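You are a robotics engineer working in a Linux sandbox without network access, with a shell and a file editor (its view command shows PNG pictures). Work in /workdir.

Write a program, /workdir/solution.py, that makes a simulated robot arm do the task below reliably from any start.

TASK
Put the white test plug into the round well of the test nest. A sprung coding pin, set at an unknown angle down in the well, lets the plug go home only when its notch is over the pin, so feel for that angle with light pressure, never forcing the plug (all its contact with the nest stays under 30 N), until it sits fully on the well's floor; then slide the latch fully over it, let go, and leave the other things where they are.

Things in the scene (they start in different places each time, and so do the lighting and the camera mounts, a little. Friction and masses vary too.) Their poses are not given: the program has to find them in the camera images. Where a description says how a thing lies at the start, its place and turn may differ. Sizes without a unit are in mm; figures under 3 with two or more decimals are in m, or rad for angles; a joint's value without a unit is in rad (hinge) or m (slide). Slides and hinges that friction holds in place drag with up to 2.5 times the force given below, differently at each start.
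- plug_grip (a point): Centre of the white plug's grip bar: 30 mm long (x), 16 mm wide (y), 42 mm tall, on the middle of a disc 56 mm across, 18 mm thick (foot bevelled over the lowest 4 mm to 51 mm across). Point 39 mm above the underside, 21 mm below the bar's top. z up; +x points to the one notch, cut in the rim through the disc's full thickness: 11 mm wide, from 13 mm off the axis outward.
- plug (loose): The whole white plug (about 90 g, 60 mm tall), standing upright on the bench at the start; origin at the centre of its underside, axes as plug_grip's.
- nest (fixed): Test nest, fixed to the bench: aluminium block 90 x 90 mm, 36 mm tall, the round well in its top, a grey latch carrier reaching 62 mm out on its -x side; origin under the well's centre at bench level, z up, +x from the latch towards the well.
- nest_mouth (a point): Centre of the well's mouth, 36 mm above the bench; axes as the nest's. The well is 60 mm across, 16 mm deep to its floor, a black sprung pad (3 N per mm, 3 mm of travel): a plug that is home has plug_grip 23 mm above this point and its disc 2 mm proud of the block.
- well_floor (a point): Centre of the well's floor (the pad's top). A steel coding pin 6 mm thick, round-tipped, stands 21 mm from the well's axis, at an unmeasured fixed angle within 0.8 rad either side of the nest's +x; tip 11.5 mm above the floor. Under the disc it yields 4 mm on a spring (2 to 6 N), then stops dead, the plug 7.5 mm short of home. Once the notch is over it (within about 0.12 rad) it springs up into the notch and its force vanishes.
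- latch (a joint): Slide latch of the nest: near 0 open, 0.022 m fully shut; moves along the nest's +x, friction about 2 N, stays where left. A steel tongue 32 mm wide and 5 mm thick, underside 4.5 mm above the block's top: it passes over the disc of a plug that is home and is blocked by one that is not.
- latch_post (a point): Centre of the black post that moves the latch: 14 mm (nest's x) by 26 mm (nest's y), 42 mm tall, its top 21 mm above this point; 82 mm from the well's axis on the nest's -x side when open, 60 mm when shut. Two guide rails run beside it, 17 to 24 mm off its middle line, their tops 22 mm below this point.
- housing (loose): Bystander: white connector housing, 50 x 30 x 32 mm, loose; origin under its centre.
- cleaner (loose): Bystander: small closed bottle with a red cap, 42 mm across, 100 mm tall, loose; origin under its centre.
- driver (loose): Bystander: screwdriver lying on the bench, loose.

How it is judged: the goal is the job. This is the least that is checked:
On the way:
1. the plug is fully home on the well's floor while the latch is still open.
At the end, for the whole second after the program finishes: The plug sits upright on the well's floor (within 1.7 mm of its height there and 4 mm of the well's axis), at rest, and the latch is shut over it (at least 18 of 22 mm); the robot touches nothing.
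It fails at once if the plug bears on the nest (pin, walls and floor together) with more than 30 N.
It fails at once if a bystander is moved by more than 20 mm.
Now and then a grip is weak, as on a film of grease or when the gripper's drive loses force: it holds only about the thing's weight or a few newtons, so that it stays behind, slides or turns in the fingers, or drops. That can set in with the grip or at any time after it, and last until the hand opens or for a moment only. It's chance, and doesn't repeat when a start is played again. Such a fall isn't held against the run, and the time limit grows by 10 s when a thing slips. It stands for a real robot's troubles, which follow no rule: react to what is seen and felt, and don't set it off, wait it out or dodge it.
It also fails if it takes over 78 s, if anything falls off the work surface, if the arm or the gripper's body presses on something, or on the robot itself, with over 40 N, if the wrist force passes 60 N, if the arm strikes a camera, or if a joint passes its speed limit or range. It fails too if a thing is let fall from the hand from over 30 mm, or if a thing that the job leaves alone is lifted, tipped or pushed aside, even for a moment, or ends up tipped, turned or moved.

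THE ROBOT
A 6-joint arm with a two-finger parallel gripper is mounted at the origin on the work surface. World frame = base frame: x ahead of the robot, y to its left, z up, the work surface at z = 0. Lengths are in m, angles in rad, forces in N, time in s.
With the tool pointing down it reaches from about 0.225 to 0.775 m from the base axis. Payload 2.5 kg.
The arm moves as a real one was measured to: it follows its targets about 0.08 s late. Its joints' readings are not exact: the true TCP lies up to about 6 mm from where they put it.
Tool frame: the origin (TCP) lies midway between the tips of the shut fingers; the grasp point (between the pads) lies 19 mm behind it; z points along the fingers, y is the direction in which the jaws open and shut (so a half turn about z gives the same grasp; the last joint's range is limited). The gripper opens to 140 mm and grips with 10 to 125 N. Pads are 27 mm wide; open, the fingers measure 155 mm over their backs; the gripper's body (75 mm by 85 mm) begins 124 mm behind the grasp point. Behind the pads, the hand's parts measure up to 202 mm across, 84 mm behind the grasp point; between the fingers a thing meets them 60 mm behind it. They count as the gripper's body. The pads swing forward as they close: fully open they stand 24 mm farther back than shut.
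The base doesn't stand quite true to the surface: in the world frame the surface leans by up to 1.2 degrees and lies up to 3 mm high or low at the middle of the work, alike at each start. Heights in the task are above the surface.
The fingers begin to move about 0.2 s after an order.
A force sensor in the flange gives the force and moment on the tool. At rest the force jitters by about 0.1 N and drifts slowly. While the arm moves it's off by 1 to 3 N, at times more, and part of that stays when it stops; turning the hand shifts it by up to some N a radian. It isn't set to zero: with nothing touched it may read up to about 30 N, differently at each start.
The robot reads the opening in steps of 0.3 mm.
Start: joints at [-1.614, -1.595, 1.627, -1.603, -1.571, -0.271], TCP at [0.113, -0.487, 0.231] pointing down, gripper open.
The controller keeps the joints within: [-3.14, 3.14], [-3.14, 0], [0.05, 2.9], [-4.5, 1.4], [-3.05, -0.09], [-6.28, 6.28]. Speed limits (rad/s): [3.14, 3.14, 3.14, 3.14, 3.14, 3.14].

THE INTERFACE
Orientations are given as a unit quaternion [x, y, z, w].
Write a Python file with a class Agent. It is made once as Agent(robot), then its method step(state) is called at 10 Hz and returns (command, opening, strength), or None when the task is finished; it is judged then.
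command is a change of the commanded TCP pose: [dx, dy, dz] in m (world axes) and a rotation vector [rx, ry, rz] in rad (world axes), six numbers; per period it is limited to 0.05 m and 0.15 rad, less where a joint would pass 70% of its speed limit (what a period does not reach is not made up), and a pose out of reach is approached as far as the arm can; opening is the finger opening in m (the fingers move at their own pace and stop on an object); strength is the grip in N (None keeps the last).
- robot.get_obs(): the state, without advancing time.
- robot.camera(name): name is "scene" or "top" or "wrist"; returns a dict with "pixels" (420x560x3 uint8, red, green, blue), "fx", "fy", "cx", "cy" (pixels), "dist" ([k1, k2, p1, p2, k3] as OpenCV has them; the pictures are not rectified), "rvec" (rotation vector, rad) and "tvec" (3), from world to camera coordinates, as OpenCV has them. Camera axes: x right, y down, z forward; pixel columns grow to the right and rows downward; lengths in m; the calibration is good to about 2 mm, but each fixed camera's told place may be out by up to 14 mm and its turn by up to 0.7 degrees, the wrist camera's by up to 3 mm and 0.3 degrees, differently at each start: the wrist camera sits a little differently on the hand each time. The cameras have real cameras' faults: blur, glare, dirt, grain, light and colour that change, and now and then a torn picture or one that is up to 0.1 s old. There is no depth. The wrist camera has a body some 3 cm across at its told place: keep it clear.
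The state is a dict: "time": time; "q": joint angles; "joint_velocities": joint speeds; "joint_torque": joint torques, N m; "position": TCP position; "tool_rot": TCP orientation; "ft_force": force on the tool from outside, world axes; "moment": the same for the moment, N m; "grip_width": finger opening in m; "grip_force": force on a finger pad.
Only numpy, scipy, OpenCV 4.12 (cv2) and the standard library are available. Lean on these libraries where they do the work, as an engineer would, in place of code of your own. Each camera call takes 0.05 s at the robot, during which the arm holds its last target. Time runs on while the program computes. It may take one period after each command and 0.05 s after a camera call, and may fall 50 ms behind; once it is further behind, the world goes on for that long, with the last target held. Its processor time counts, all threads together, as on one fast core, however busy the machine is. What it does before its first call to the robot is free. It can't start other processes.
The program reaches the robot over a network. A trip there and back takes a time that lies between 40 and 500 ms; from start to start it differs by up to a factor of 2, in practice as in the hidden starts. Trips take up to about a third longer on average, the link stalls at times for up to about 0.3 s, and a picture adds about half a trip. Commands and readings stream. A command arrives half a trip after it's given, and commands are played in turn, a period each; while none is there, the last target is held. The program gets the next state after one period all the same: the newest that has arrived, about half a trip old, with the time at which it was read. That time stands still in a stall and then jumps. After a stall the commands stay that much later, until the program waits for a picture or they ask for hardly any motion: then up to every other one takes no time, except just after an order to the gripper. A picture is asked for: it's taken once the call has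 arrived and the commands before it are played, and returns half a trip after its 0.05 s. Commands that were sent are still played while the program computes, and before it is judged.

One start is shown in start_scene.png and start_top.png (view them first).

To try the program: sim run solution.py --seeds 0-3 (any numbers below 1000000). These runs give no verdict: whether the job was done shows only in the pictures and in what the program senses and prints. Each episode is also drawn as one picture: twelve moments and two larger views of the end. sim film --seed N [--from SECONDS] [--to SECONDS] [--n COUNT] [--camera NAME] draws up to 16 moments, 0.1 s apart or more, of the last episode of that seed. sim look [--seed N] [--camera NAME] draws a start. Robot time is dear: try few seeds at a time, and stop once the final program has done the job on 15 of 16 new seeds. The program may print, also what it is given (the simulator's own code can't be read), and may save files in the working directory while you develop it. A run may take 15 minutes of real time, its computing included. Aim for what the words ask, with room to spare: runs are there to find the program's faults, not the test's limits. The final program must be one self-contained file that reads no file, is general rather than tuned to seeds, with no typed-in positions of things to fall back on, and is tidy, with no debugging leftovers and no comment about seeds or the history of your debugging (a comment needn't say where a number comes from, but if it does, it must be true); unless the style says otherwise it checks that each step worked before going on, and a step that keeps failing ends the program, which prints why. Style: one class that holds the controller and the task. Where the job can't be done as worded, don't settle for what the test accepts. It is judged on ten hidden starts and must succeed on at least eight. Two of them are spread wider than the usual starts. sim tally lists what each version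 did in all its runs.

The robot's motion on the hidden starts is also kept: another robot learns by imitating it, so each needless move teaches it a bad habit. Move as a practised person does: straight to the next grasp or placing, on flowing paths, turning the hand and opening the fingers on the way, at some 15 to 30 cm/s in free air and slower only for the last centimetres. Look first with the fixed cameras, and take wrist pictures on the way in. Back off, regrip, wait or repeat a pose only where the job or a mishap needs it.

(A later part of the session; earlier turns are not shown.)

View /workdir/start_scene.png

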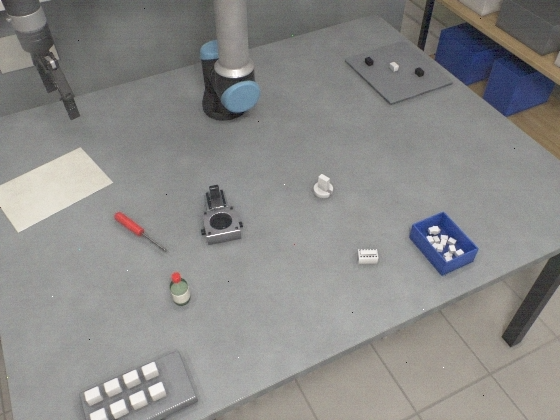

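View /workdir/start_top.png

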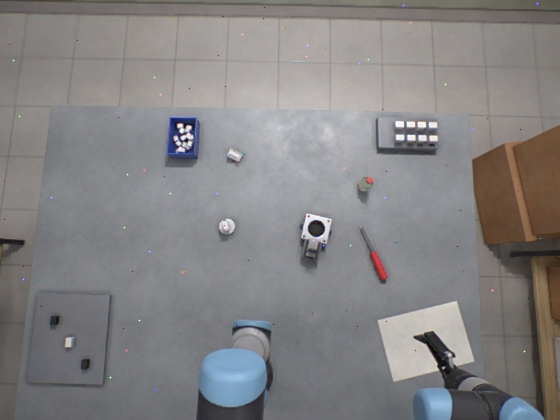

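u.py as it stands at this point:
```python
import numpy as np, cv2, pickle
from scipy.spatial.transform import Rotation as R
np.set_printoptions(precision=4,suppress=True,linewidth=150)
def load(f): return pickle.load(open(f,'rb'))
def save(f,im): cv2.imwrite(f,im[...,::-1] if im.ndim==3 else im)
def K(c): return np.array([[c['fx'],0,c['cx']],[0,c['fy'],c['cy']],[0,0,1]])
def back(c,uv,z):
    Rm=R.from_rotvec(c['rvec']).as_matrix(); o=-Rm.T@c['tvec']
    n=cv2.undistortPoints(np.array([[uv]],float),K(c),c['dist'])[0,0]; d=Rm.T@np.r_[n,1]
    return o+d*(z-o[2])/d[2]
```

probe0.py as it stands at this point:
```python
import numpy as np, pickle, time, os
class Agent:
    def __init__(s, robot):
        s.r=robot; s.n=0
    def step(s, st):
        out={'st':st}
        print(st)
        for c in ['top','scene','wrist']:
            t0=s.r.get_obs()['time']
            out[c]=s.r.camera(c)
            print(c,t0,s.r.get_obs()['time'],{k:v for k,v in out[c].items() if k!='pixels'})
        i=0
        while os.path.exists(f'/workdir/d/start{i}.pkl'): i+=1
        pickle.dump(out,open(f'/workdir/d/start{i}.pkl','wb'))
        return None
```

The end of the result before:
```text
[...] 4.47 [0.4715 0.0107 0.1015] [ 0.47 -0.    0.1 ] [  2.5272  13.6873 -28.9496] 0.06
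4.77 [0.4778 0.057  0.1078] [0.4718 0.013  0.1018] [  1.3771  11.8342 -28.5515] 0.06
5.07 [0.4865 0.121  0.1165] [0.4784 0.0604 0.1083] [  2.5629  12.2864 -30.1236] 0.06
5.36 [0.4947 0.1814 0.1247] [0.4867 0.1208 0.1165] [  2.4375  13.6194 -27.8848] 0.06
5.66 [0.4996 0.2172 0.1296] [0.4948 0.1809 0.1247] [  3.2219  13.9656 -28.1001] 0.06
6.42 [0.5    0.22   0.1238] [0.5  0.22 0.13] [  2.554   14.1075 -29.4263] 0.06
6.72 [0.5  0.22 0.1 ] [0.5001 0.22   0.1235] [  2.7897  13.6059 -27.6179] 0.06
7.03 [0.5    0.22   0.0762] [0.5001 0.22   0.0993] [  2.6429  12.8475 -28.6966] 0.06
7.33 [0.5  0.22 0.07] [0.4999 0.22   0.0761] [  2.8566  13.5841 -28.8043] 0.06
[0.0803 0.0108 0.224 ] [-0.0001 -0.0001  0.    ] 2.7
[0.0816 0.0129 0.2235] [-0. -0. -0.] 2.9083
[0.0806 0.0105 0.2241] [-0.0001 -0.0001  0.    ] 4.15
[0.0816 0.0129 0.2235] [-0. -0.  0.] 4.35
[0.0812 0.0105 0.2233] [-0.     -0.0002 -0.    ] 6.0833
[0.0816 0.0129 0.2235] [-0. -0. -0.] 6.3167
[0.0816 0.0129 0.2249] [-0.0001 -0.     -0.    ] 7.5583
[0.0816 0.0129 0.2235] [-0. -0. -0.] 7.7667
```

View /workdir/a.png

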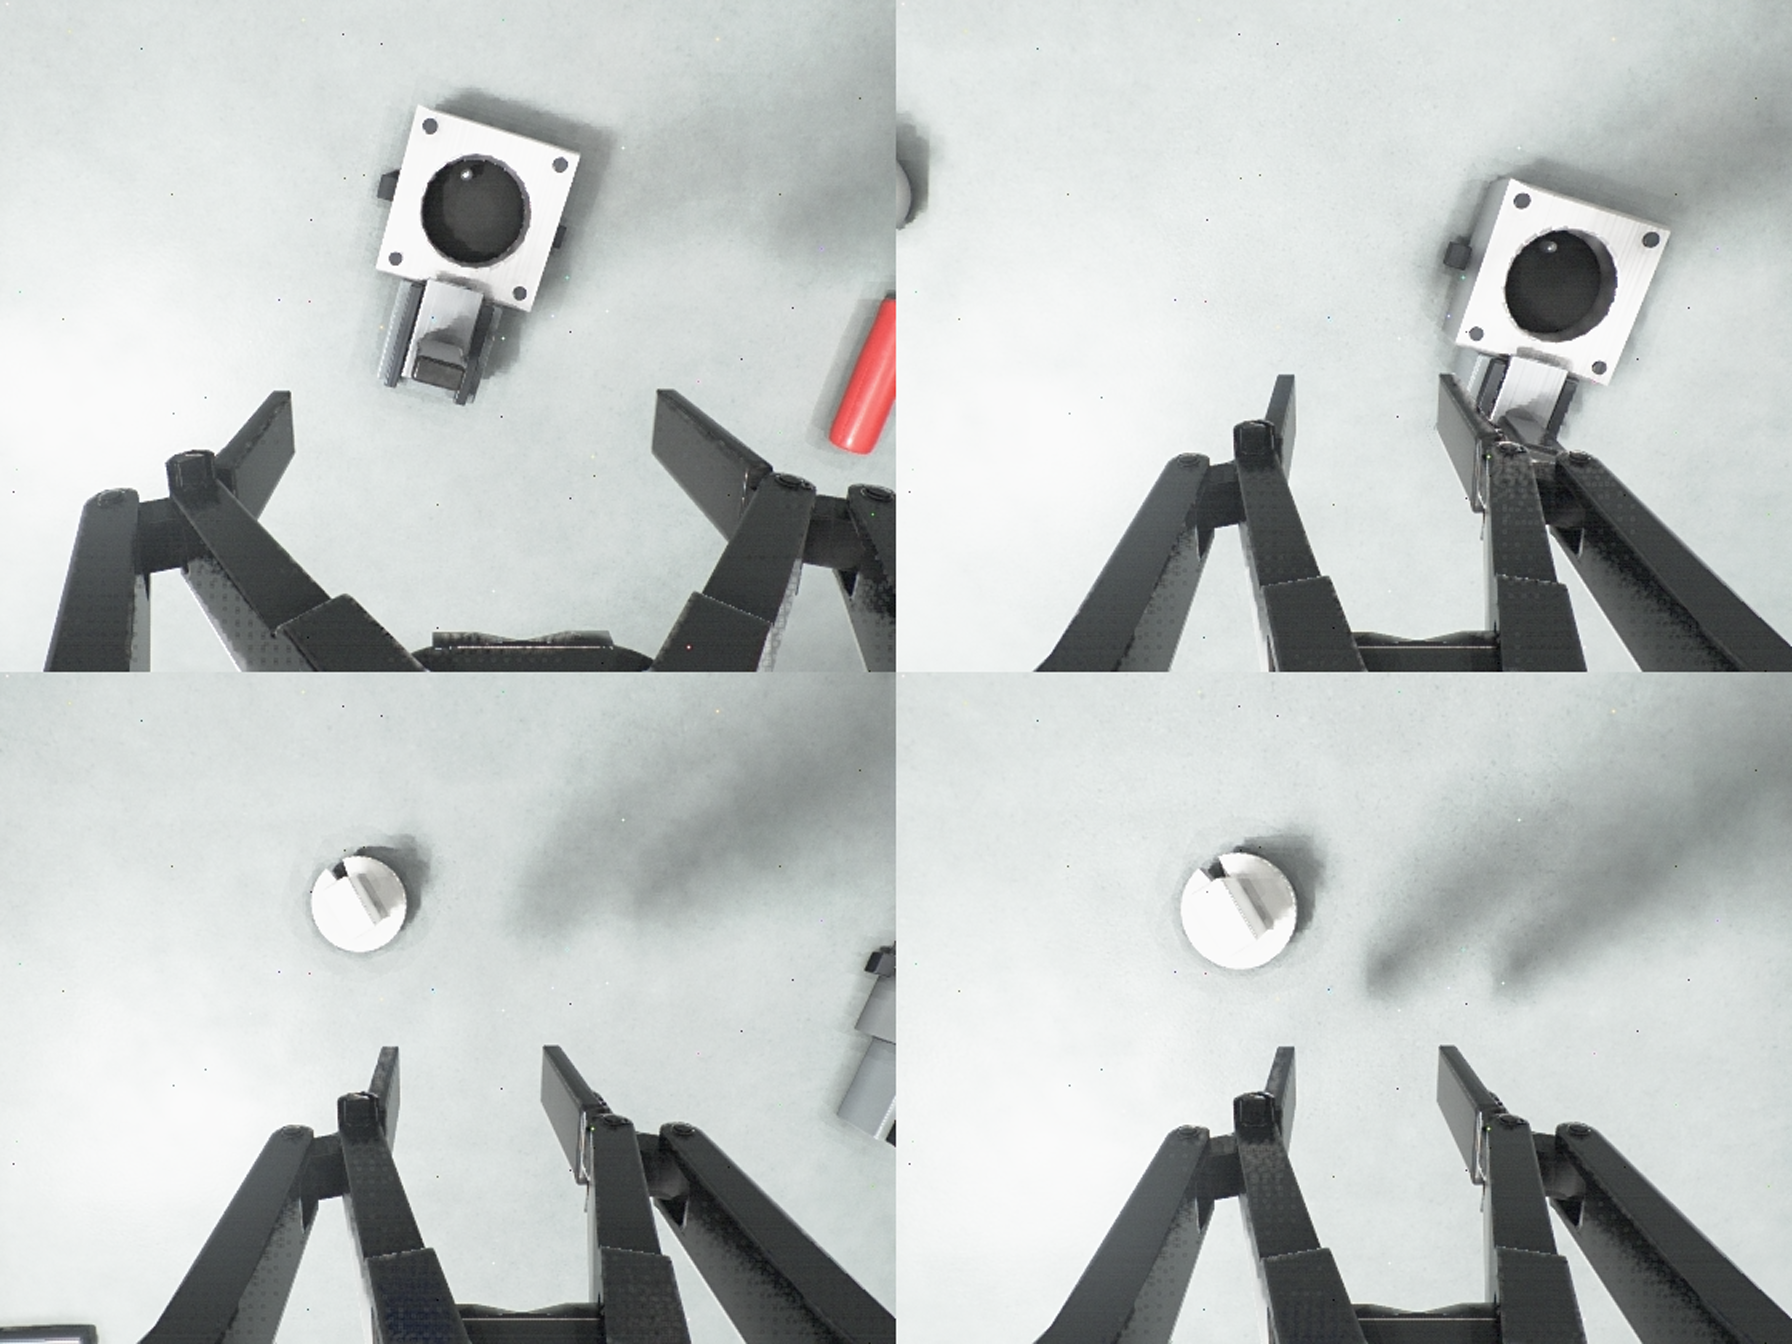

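```bash
cd /workdir; python3 -c "
from u import *
log,pics=load('d/p1.pkl')
z=lambda i,x,y,w:cv2.resize(pics[i][0]['pixels'][y-w:y+w,x-w:x+w],(800,800),interpolation=cv2.INTER_CUBIC)
save('a.png',np.vstack([np.hstack([z(1,297,160,105),z(3,410,190,100)]),np.hstack([z(5,225,145,50),z(7,215,150,50)])]))"
```

View /workdir/a.png

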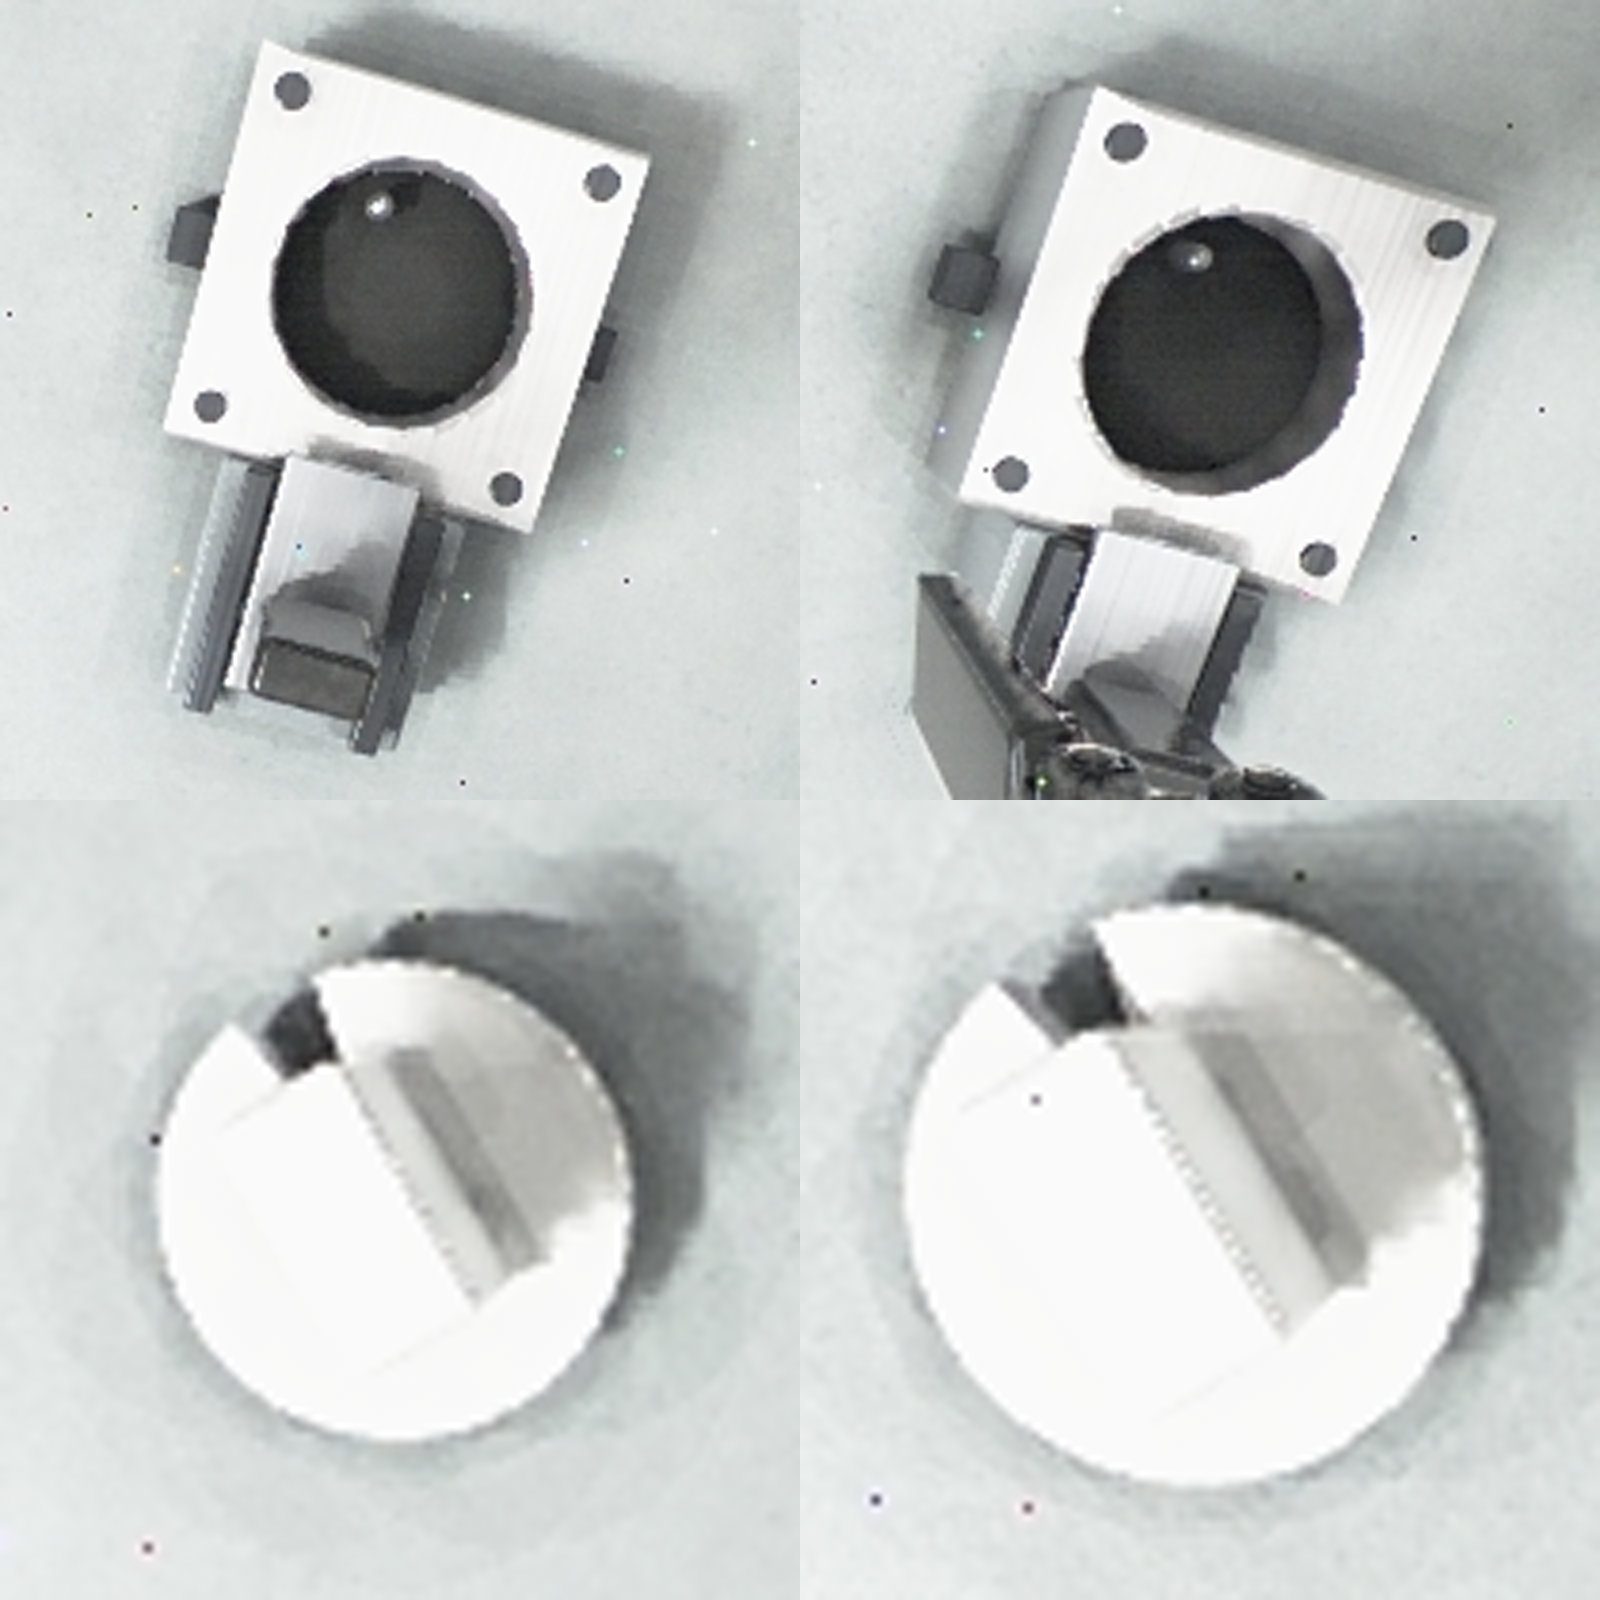

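```bash
cd /workdir; sed -i '/print/d' probe0.py; sim run probe0.py --seeds 2-23 | grep -c ran; cat >> u.py <<'E'
def bird(c,z,x0,x1,y0,y1,res):
    X,Y=np.meshgrid(np.arange(x1,x0,-res),np.arange(y1,y0,-res),indexing='ij')
    P=np.stack([X,Y,X*0+z],-1).reshape(-1,3)
    uv=cv2.projectPoints(P,c['rvec'],c['tvec'],K(c),c['dist'])[0].reshape(X.shape+(2,)).astype(np.float32)
    return cv2.remap(c['pixels'],uv,None,cv2.INTER_CUBIC)
E
python3 -c "
from u import *
for cam in ['top','scene']:
  ims=[bird(load(f'd/start{i}.pkl')[cam],.02,.3,.85,-.4,.45,.0018) for i in range(24)]
  save(f'a_{cam}.png',np.vstack([np.hstack(ims[i:i+4]) for i in range(0,24,4)]))"
```

View /workdir/a_top.png

View /workdir/a_scene.png

```text
22
```

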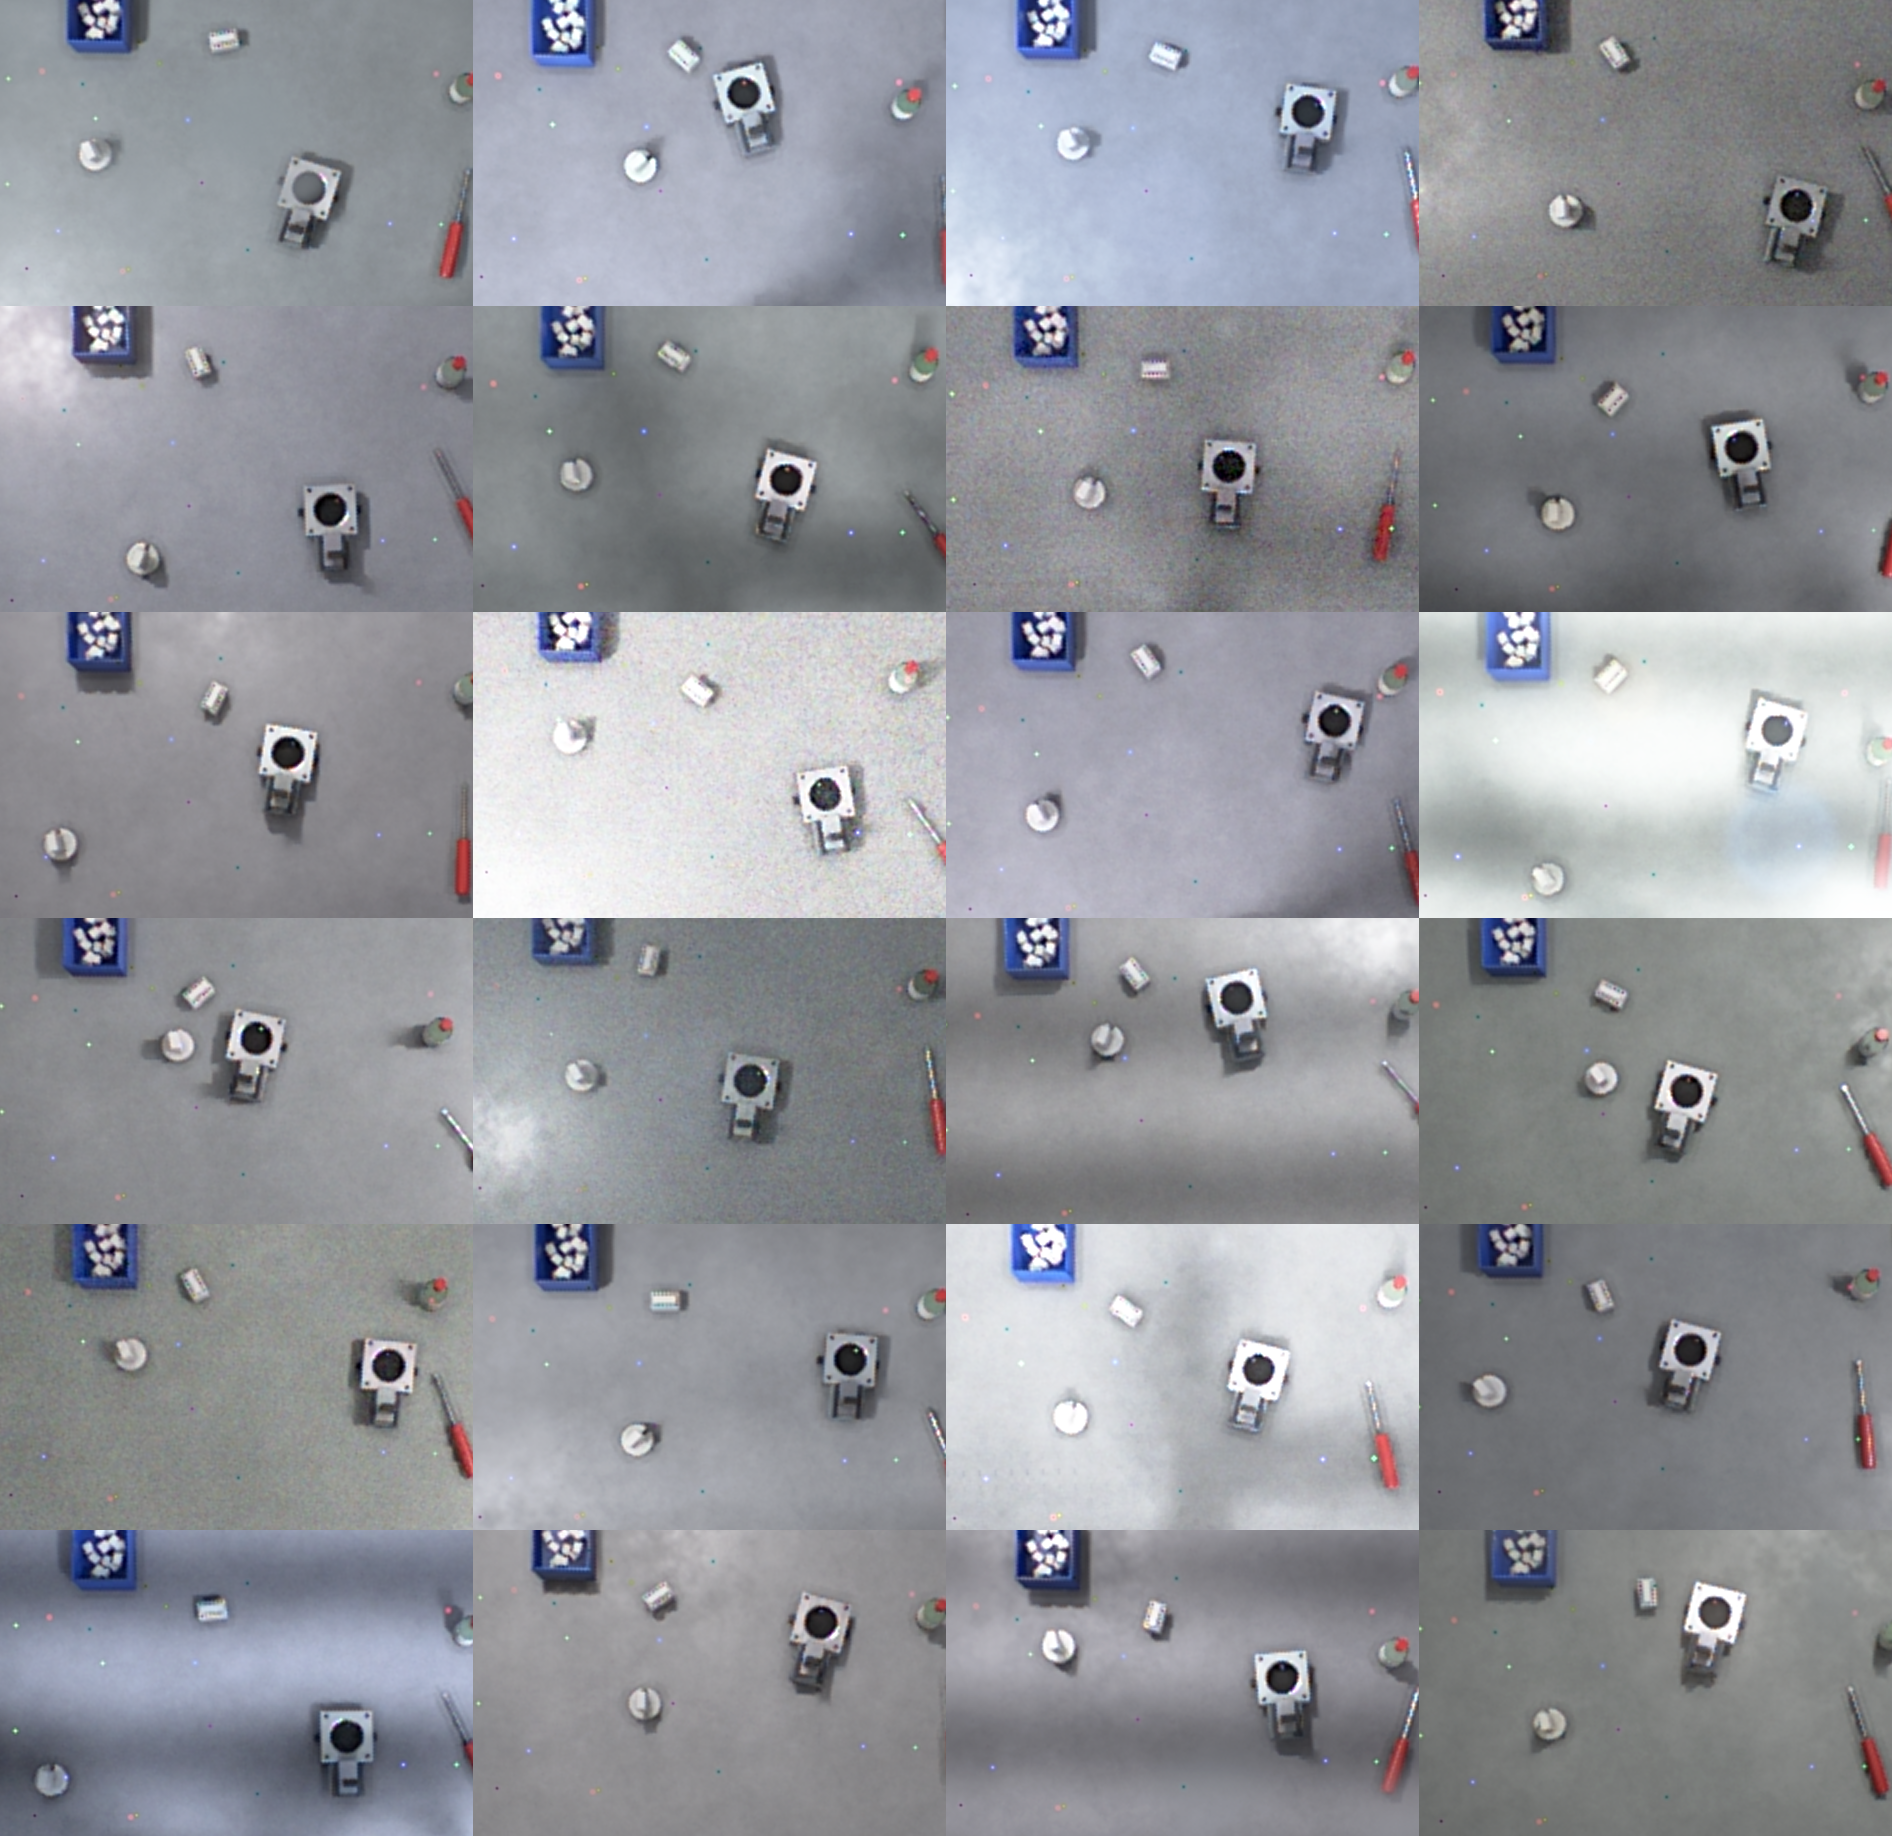

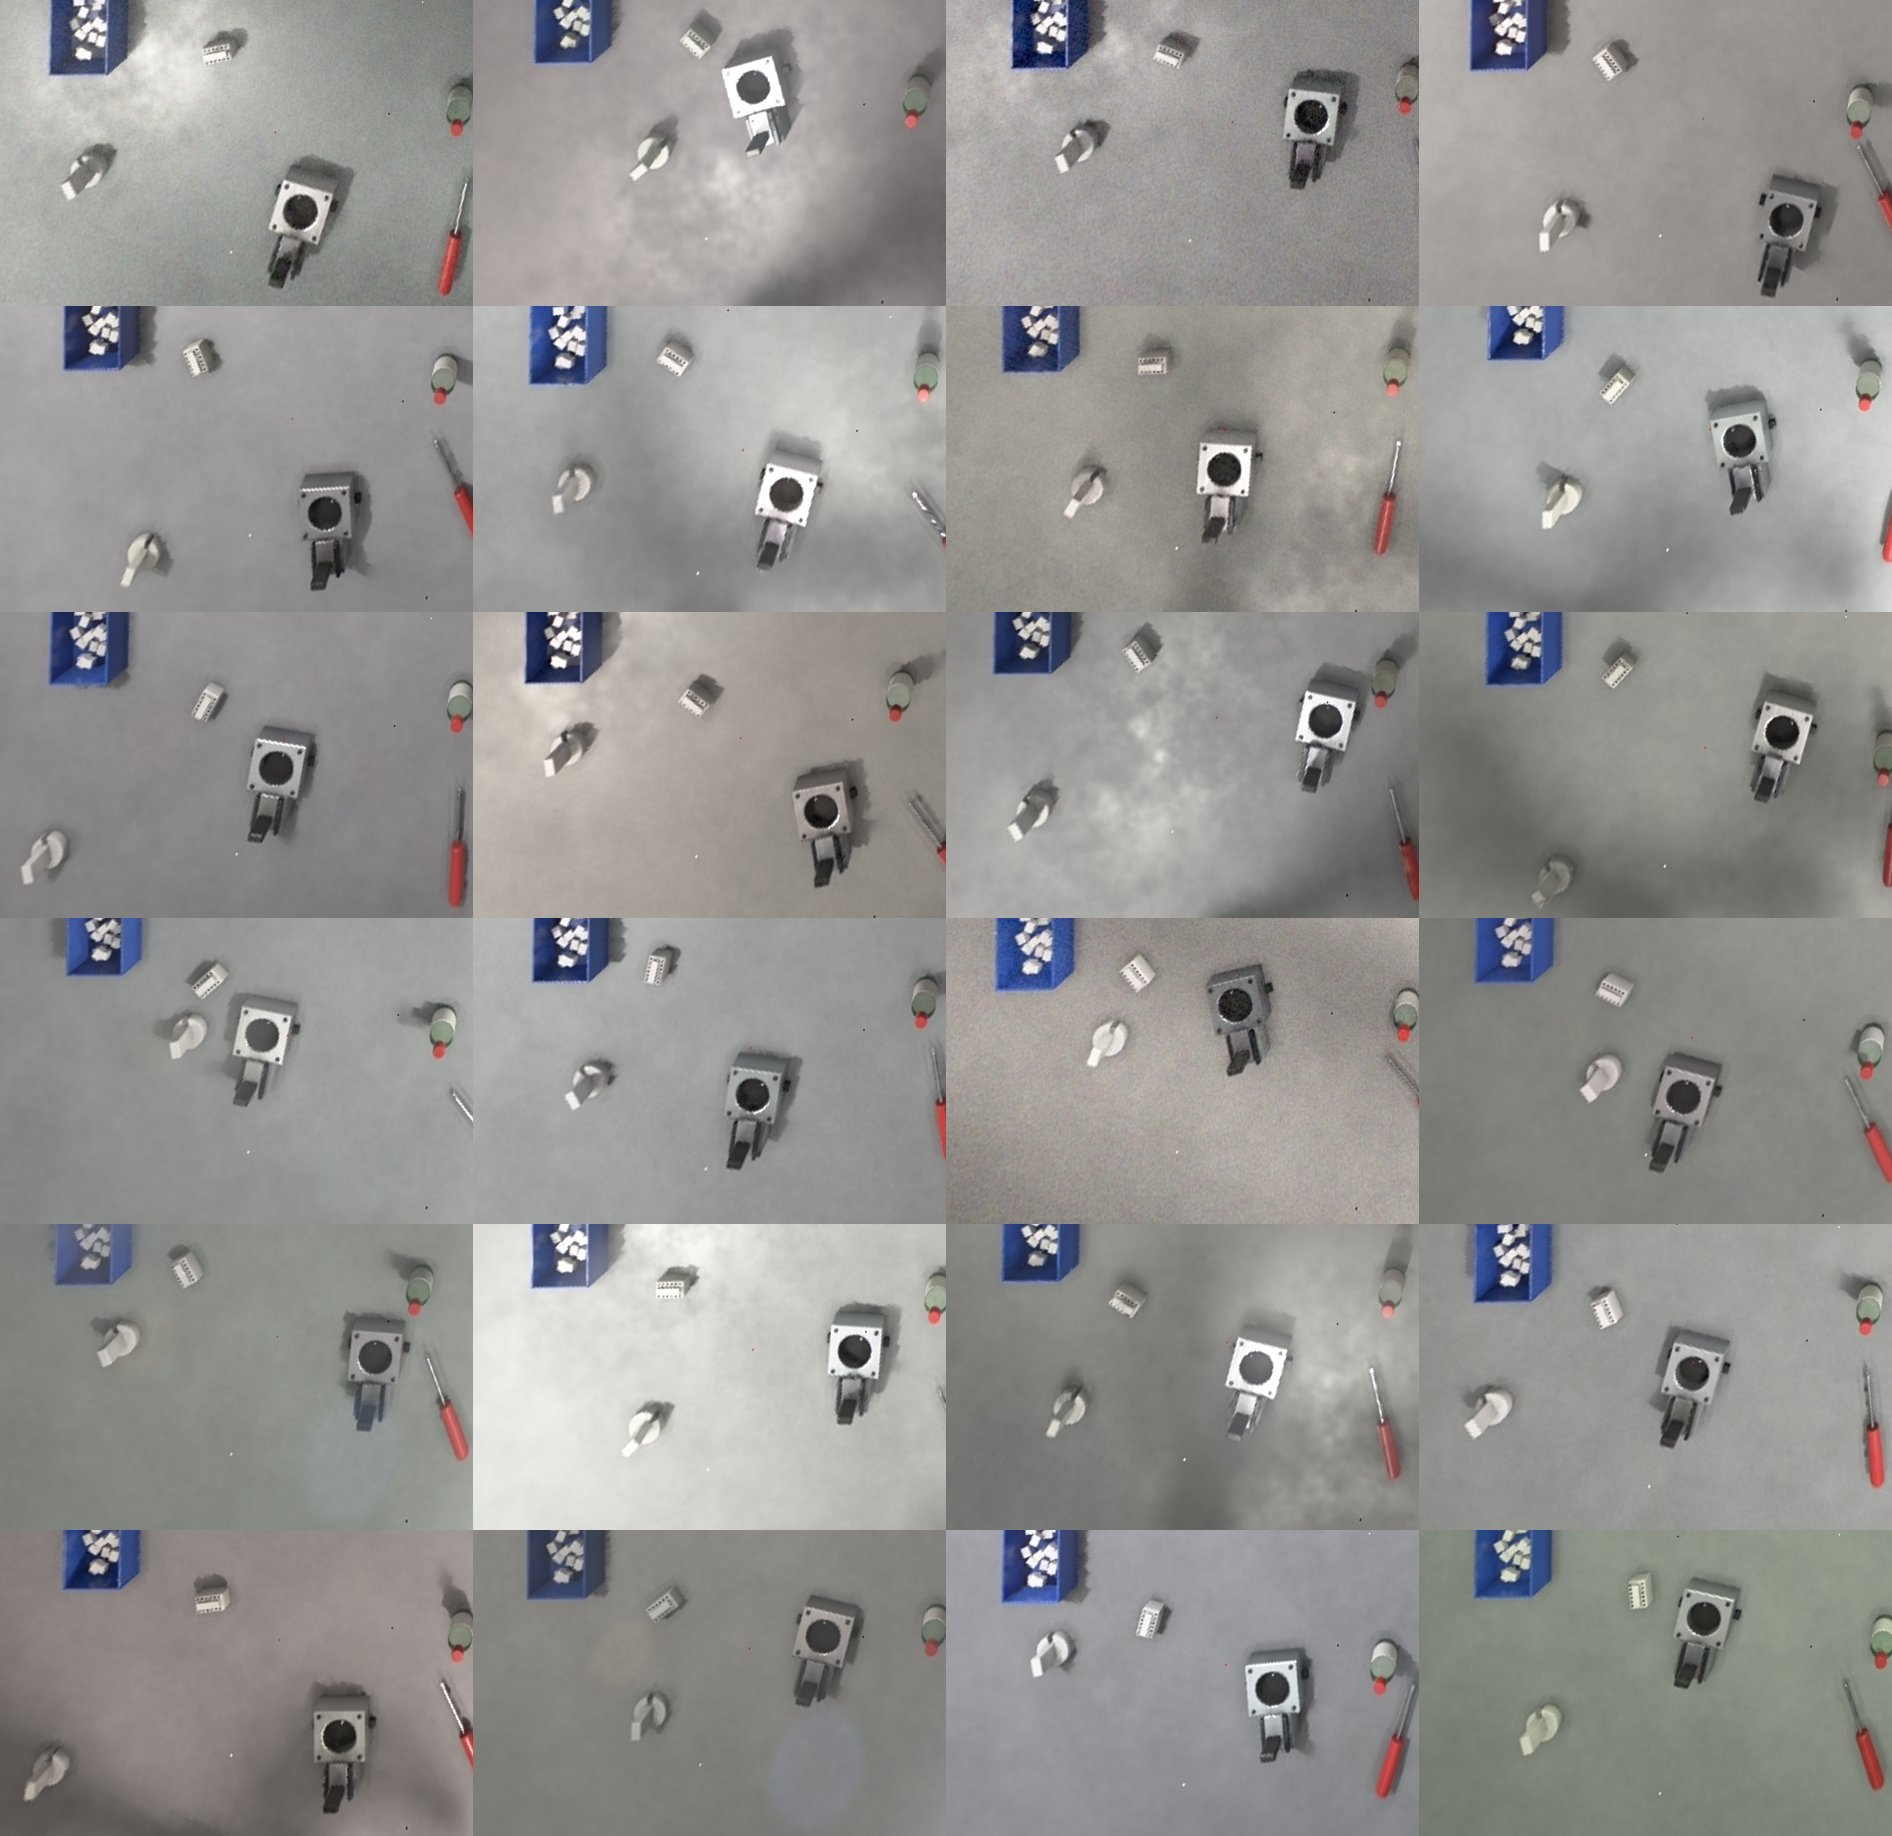

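```bash
cd /workdir; cat > v0.py <<'E'
from u import *
import time
def project(c,P):
    q=np.asarray(P)@cv2.Rodrigues(c['rvec'])[0].T+c['tvec']
    x,y=q[...,0]/q[...,2],q[...,1]/q[...,2]; k1,k2,p1,p2,k3=c['dist']; r=x*x+y*y; g=1+r*(k1+r*(k2+r*k3))
    return np.stack([c['fx']*(x*g+2*p1*x*y+p2*(r+2*x*x))+c['cx'],c['fy']*(y*g+2*p2*x*y+p1*(r+2*y*y))+c['cy']],-1)
def sample(c,P):
    return cv2.remap(c['grey'],project(c,P).astype(np.float32),None,cv2.INTER_LINEAR,borderMode=cv2.BORDER_REPLICATE)
def prep(c):
    g=c['pixels']; m=cv2.medianBlur(g,3); g=np.where(cv2.absdiff(g,m)>40,m,g)
    c['grey']=g.astype(np.float32).mean(2); return c
def grid(c,hx,hy,res):
    X,Y=np.meshgrid(np.arange(-hx,hx+res/2,res),np.arange(-hy,hy+res/2,res),indexing='ij')
    return np.stack([X,Y,X*0],-1)+c
def ring(img,r):
    img=cv2.GaussianBlur(img,(0,0),.8)
    gx=cv2.Sobel(img,-1,0,1);gy=cv2.Sobel(img,-1,1,0); m=np.hypot(gx,gy); m=m+3*np.median(m)+2
    n=int(r+3); X,Y=np.mgrid[-n:n+1,-n:n+1].astype(np.float32); d=np.hypot(X,Y)+1e-6; w=np.exp(-.5*((d-r)/.7)**2); w/=w.sum()
    return -(cv2.filter2D(gx/m,-1,w*X/d)+cv2.filter2D(gy/m,-1,w*Y/d))
if __name__=='__main__':
  res=.003
  for i in range(24):
    d=load(f'd/start{i}.pkl'); t=time.process_time(); out=[]
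    cs=[prep(d[k]) for k in ('top','scene')]
    for z,r,sg in ((.036,.03,-1),(.018,.028,1)):
        G=grid([.53,0,z],.3,.54,res); S=[sg*ring(sample(c,G),r/res) for c in cs]
        k=cv2.getStructuringElement(cv2.MORPH_ELLIPSE,(31,31))
        T=S[0]+(1 if sg<0 else .5)*cv2.dilate(S[1],k)
        for j in range(2):
            a=np.unravel_index(T.argmax(),T.shape); out.append(f'{G[a][:2].round(2)} {T[a]:.2f} ({S[0][a]:.2f})')
            cv2.circle(T,(int(a[1]),int(a[0])),15,-1,-1)
    print(i,*out,round(time.process_time()-t,3))
E
python3 v0.py
```

```text
0 [ 0.51 -0.1 ] 1.80 (0.89) [ 0.44 -0.11] 1.37 (0.53) [0.57 0.28] 0.87 (0.71) [0.82 0.27] 0.87 (0.63) 0.06
1 [ 0.68 -0.04] 1.86 (0.93) [ 0.66 -0.08] 1.21 (0.29) [0.55 0.15] 1.11 (0.84) [0.8  0.27] 0.77 (0.56) 0.052
2 [ 0.65 -0.2 ] 1.83 (0.92) [ 0.56 -0.19] 1.18 (0.62) [0.59 0.22] 1.00 (0.80) [0.8  0.26] 0.72 (0.42) 0.051
3 [ 0.48 -0.22] 1.78 (0.87) [0.46 0.16] 1.13 (0.48) [0.47 0.19] 1.00 (0.74) [0.82 0.27] 0.86 (0.58) 0.05
4 [ 0.49 -0.14] 1.84 (0.93) [ 0.38 -0.15] 1.26 (0.64) [0.4 0.2] 1.00 (0.74) [0.79 0.24] 0.79 (0.57) 0.051
5 [ 0.54 -0.11] 1.87 (0.93) [ 0.76 -0.36] 1.15 (0.59) [0.55 0.26] 1.10 (0.81) [0.81 0.26] 0.73 (0.48) 0.051
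6 [ 0.56 -0.06] 1.80 (0.86) [ 0.59 -0.09] 1.06 (0.12) [0.52 0.19] 0.98 (0.72) [0.8  0.27] 0.64 (0.42) 0.052
7 [ 0.59 -0.13] 1.84 (0.93) [ 0.66 -0.12] 1.23 (0.32) [0.48 0.2 ] 1.13 (0.84) [ 0.82 -0.48] 0.63 (0.53) 0.05
8 [ 0.6  -0.07] 1.90 (0.95) [ 0.57 -0.03] 1.19 (0.24) [0.43 0.34] 1.12 (0.80) [0.78 0.29] 0.78 (0.52) 0.051
9 [ 0.52 -0.18] 1.80 (0.88) [ 0.5  -0.22] 1.16 (0.24) [0.82 0.28] 0.80 (0.53) [0.63 0.28] 0.77 (0.59) 0.05
10 [ 0.65 -0.25] 1.85 (0.92) [ 0.67 -0.28] 1.15 (0.30) [0.48 0.28] 0.94 (0.79) [0.8  0.27] 0.63 (0.41) 0.051
11 [ 0.64 -0.19] 1.79 (0.86) [ 0.68 -0.17] 1.13 (0.21) [0.37 0.22] 1.02 (0.75) [0.79 0.27] 0.68 (0.45) 0.049
12 [ 0.63 -0.01] 1.88 (0.93) [0.54 0.01] 1.23 (0.69) [0.62 0.13] 1.19 (0.86) [0.66 0.08] 0.68 (0.35) 0.053
13 [ 0.56 -0.05] 1.79 (0.87) [ 0.52 -0.08] 1.14 (0.22) [0.57 0.26] 0.87 (0.70) [0.82 0.29] 0.65 (0.43) 0.052
14 [ 0.7  -0.07] 1.76 (0.92) [ 0.61 -0.1 ] 1.13 (0.59) [0.63 0.16] 1.07 (0.76) [0.8  0.29] 0.66 (0.42) 0.051
15 [ 0.54 -0.03] 1.89 (0.94) [ 0.44 -0.  ] 1.21 (0.63) [0.56 0.12] 1.25 (0.89) [0.72 0.1 ] 0.76 (0.37) 0.051
16 [ 0.59 -0.25] 1.83 (0.91) [ 0.61 -0.2 ] 1.15 (0.23) [0.62 0.22] 1.10 (0.77) [0.75 0.09] 0.65 (0.33) 0.051
17 [ 0.61 -0.22] 1.86 (0.91) [ 0.53 -0.25] 1.30 (0.65) [0.46 0.16] 1.07 (0.80) [0.8  0.26] 0.72 (0.48) 0.05
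18 [ 0.59 -0.11] 1.84 (0.90) [ 0.63 -0.13] 1.13 (0.19) [0.5  0.23] 1.08 (0.78) [0.82 0.26] 0.60 (0.43) 0.05
19 [ 0.62 -0.04] 1.88 (0.94) [ 0.55 -0.04] 1.28 (0.35) [0.55 0.32] 1.25 (0.89) [0.73 0.11] 0.77 (0.40) 0.049
20 [ 0.48 -0.17] 1.75 (0.84) [ 0.47 -0.13] 1.09 (0.18) [0.4  0.36] 1.05 (0.71) [0.8  0.26] 0.61 (0.39) 0.05
21 [ 0.68 -0.17] 1.87 (0.93) [ 0.59 -0.15] 1.27 (0.66) [0.54 0.14] 1.00 (0.77) [0.81 0.3 ] 0.89 (0.62) 0.049
22 [ 0.58 -0.15] 1.87 (0.91) [ 0.55 -0.12] 1.13 (0.17) [0.64 0.25] 1.09 (0.83) [0.79 0.25] 0.78 (0.50) 0.049
23 [ 0.7  -0.08] 1.89 (0.95) [ 0.58 -0.05] 1.25 (0.65) [0.5  0.22] 1.16 (0.83) [ 0.82 -0.48] 0.68 (0.61) 0.05
```

```bash
cd /workdir; cat > t1.py <<'E'
from v0 import *
from scipy.optimize import least_squares
from scipy.ndimage import gaussian_filter1d
log,pics=load('d/p1.pkl')
def edges(c,P,N,span,sg):
    s=np.arange(-span,span+1e-6,.0002); v=sample(c,P[:,None]+N[:,None]*s[None,:,None])
    g=gaussian_filter1d(v,3,axis=1,order=1); g=np.abs(g) if sg==0 else sg*g
    i=g.argmax(1); return P+N*s[i][:,None]
def circ(c,o,r,sg,span):
    a=np.linspace(0,2*np.pi,90,endpoint=False); N=np.c_[np.cos(a),np.sin(a),0*a]
    E=edges(c,o+r*N,N,span,sg)
    f=least_squares(lambda x:np.hypot(*(E[:,:2]-x[:2]).T)-x[2],[o[0],o[1],r],loss='cauchy',f_scale=.0003); return f.x
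for i in (1,3):
    c=prep(pics[i][0]); G=grid([.5,-.1,.036],.1,.1,.001); S=-ring(sample(c,G),30); o=G[np.unravel_index(S.argmax(),S.shape)]
    x=circ(c,o,.03,1,.003); print('well',x); o=np.r_[x[:2],.036]
    sc=[]
    for a in np.arange(4)*np.pi/2+np.pi/4-.26:
        p=o+.051*np.r_[np.cos(a),np.sin(a),0]
        for k in range(2): x=circ(c,p,.004,1,.003); p=np.r_[x[:2],.036]
        sc.append(p); print('screw',x,np.linalg.norm(p-o))
    sc=np.array(sc); print(np.linalg.norm(sc-np.roll(sc,1,0),axis=1),sc.mean(0))
    ex=sc[0]+sc[3]-sc[1]-sc[2]; ex/=np.linalg.norm(ex); ey=np.cross([0,0,1],ex); print('yaw',np.arctan2(ex[1],ex[0]))
    for n,t in ((ex,ey),(-ex,ey),(ey,ex),(-ey,ex)):
        P=o+.045*n+np.r_[-.04:-.025:.002,.025:.04:.002][:,None]*t; print(np.median((edges(c,P,P*0+n,.003,-1)-o)@n),end=' ')
    print()
    G=o+grid([0,0,0],.13,.07,.0002)@np.array([ex,ey,[0,0,1]]); save(f'b{i}.png',sample(c,G)[::-1,::-1])
for i in (5,7):
    c=prep(pics[i][0]); G=grid([.56,.28,.018],.06,.06,.001); S=ring(sample(c,G),28); o=G[np.unravel_index(S.argmax(),S.shape)]
    print('plug',circ(c,o,.028,-1,.003))
E
python3 t1.py
```

View /workdir/b1.png

```text
well [ 0.5062 -0.1086  0.0301]
screw [ 0.5511 -0.0836  0.004 ] 0.05135586686063753
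screw [ 0.481  -0.0641  0.0037] 0.05110685495395814
screw [ 0.4615 -0.134   0.004 ] 0.051396812732854374
screw [ 0.5315 -0.1534  0.004 ] 0.05142421746155298
[0.0725 0.0727 0.0725 0.0726] [ 0.5063 -0.1088  0.036 ]
yaw -0.2706200941705654
0.04440000000000001 0.044600000000000015 0.04539999999999998 0.0454 
well [ 0.5083 -0.1081  0.03  ]
screw [ 0.5528 -0.0837  0.0041] 0.05072090411643155
screw [ 0.4828 -0.0645  0.0039] 0.0505979614479705
screw [ 0.4635 -0.1339  0.004 ] 0.051703365443305976
screw [ 0.5333 -0.153   0.0043] 0.05134084013092909
[0.0719 0.0726 0.0721 0.0724] [ 0.5081 -0.1088  0.036 ]
yaw -0.2676109227336585
0.043199999999999975 0.04379999999999999 0.04499999999999999 0.04520000000000003 
plug [0.5639 0.2799 0.0285]
plug [0.5635 0.2796 0.0286]
[ WARN:0@0.520] global loadsave.cpp:1063 imwrite_ Unsupported depth image for selected encoder is fallbacked to CV_8U.
```

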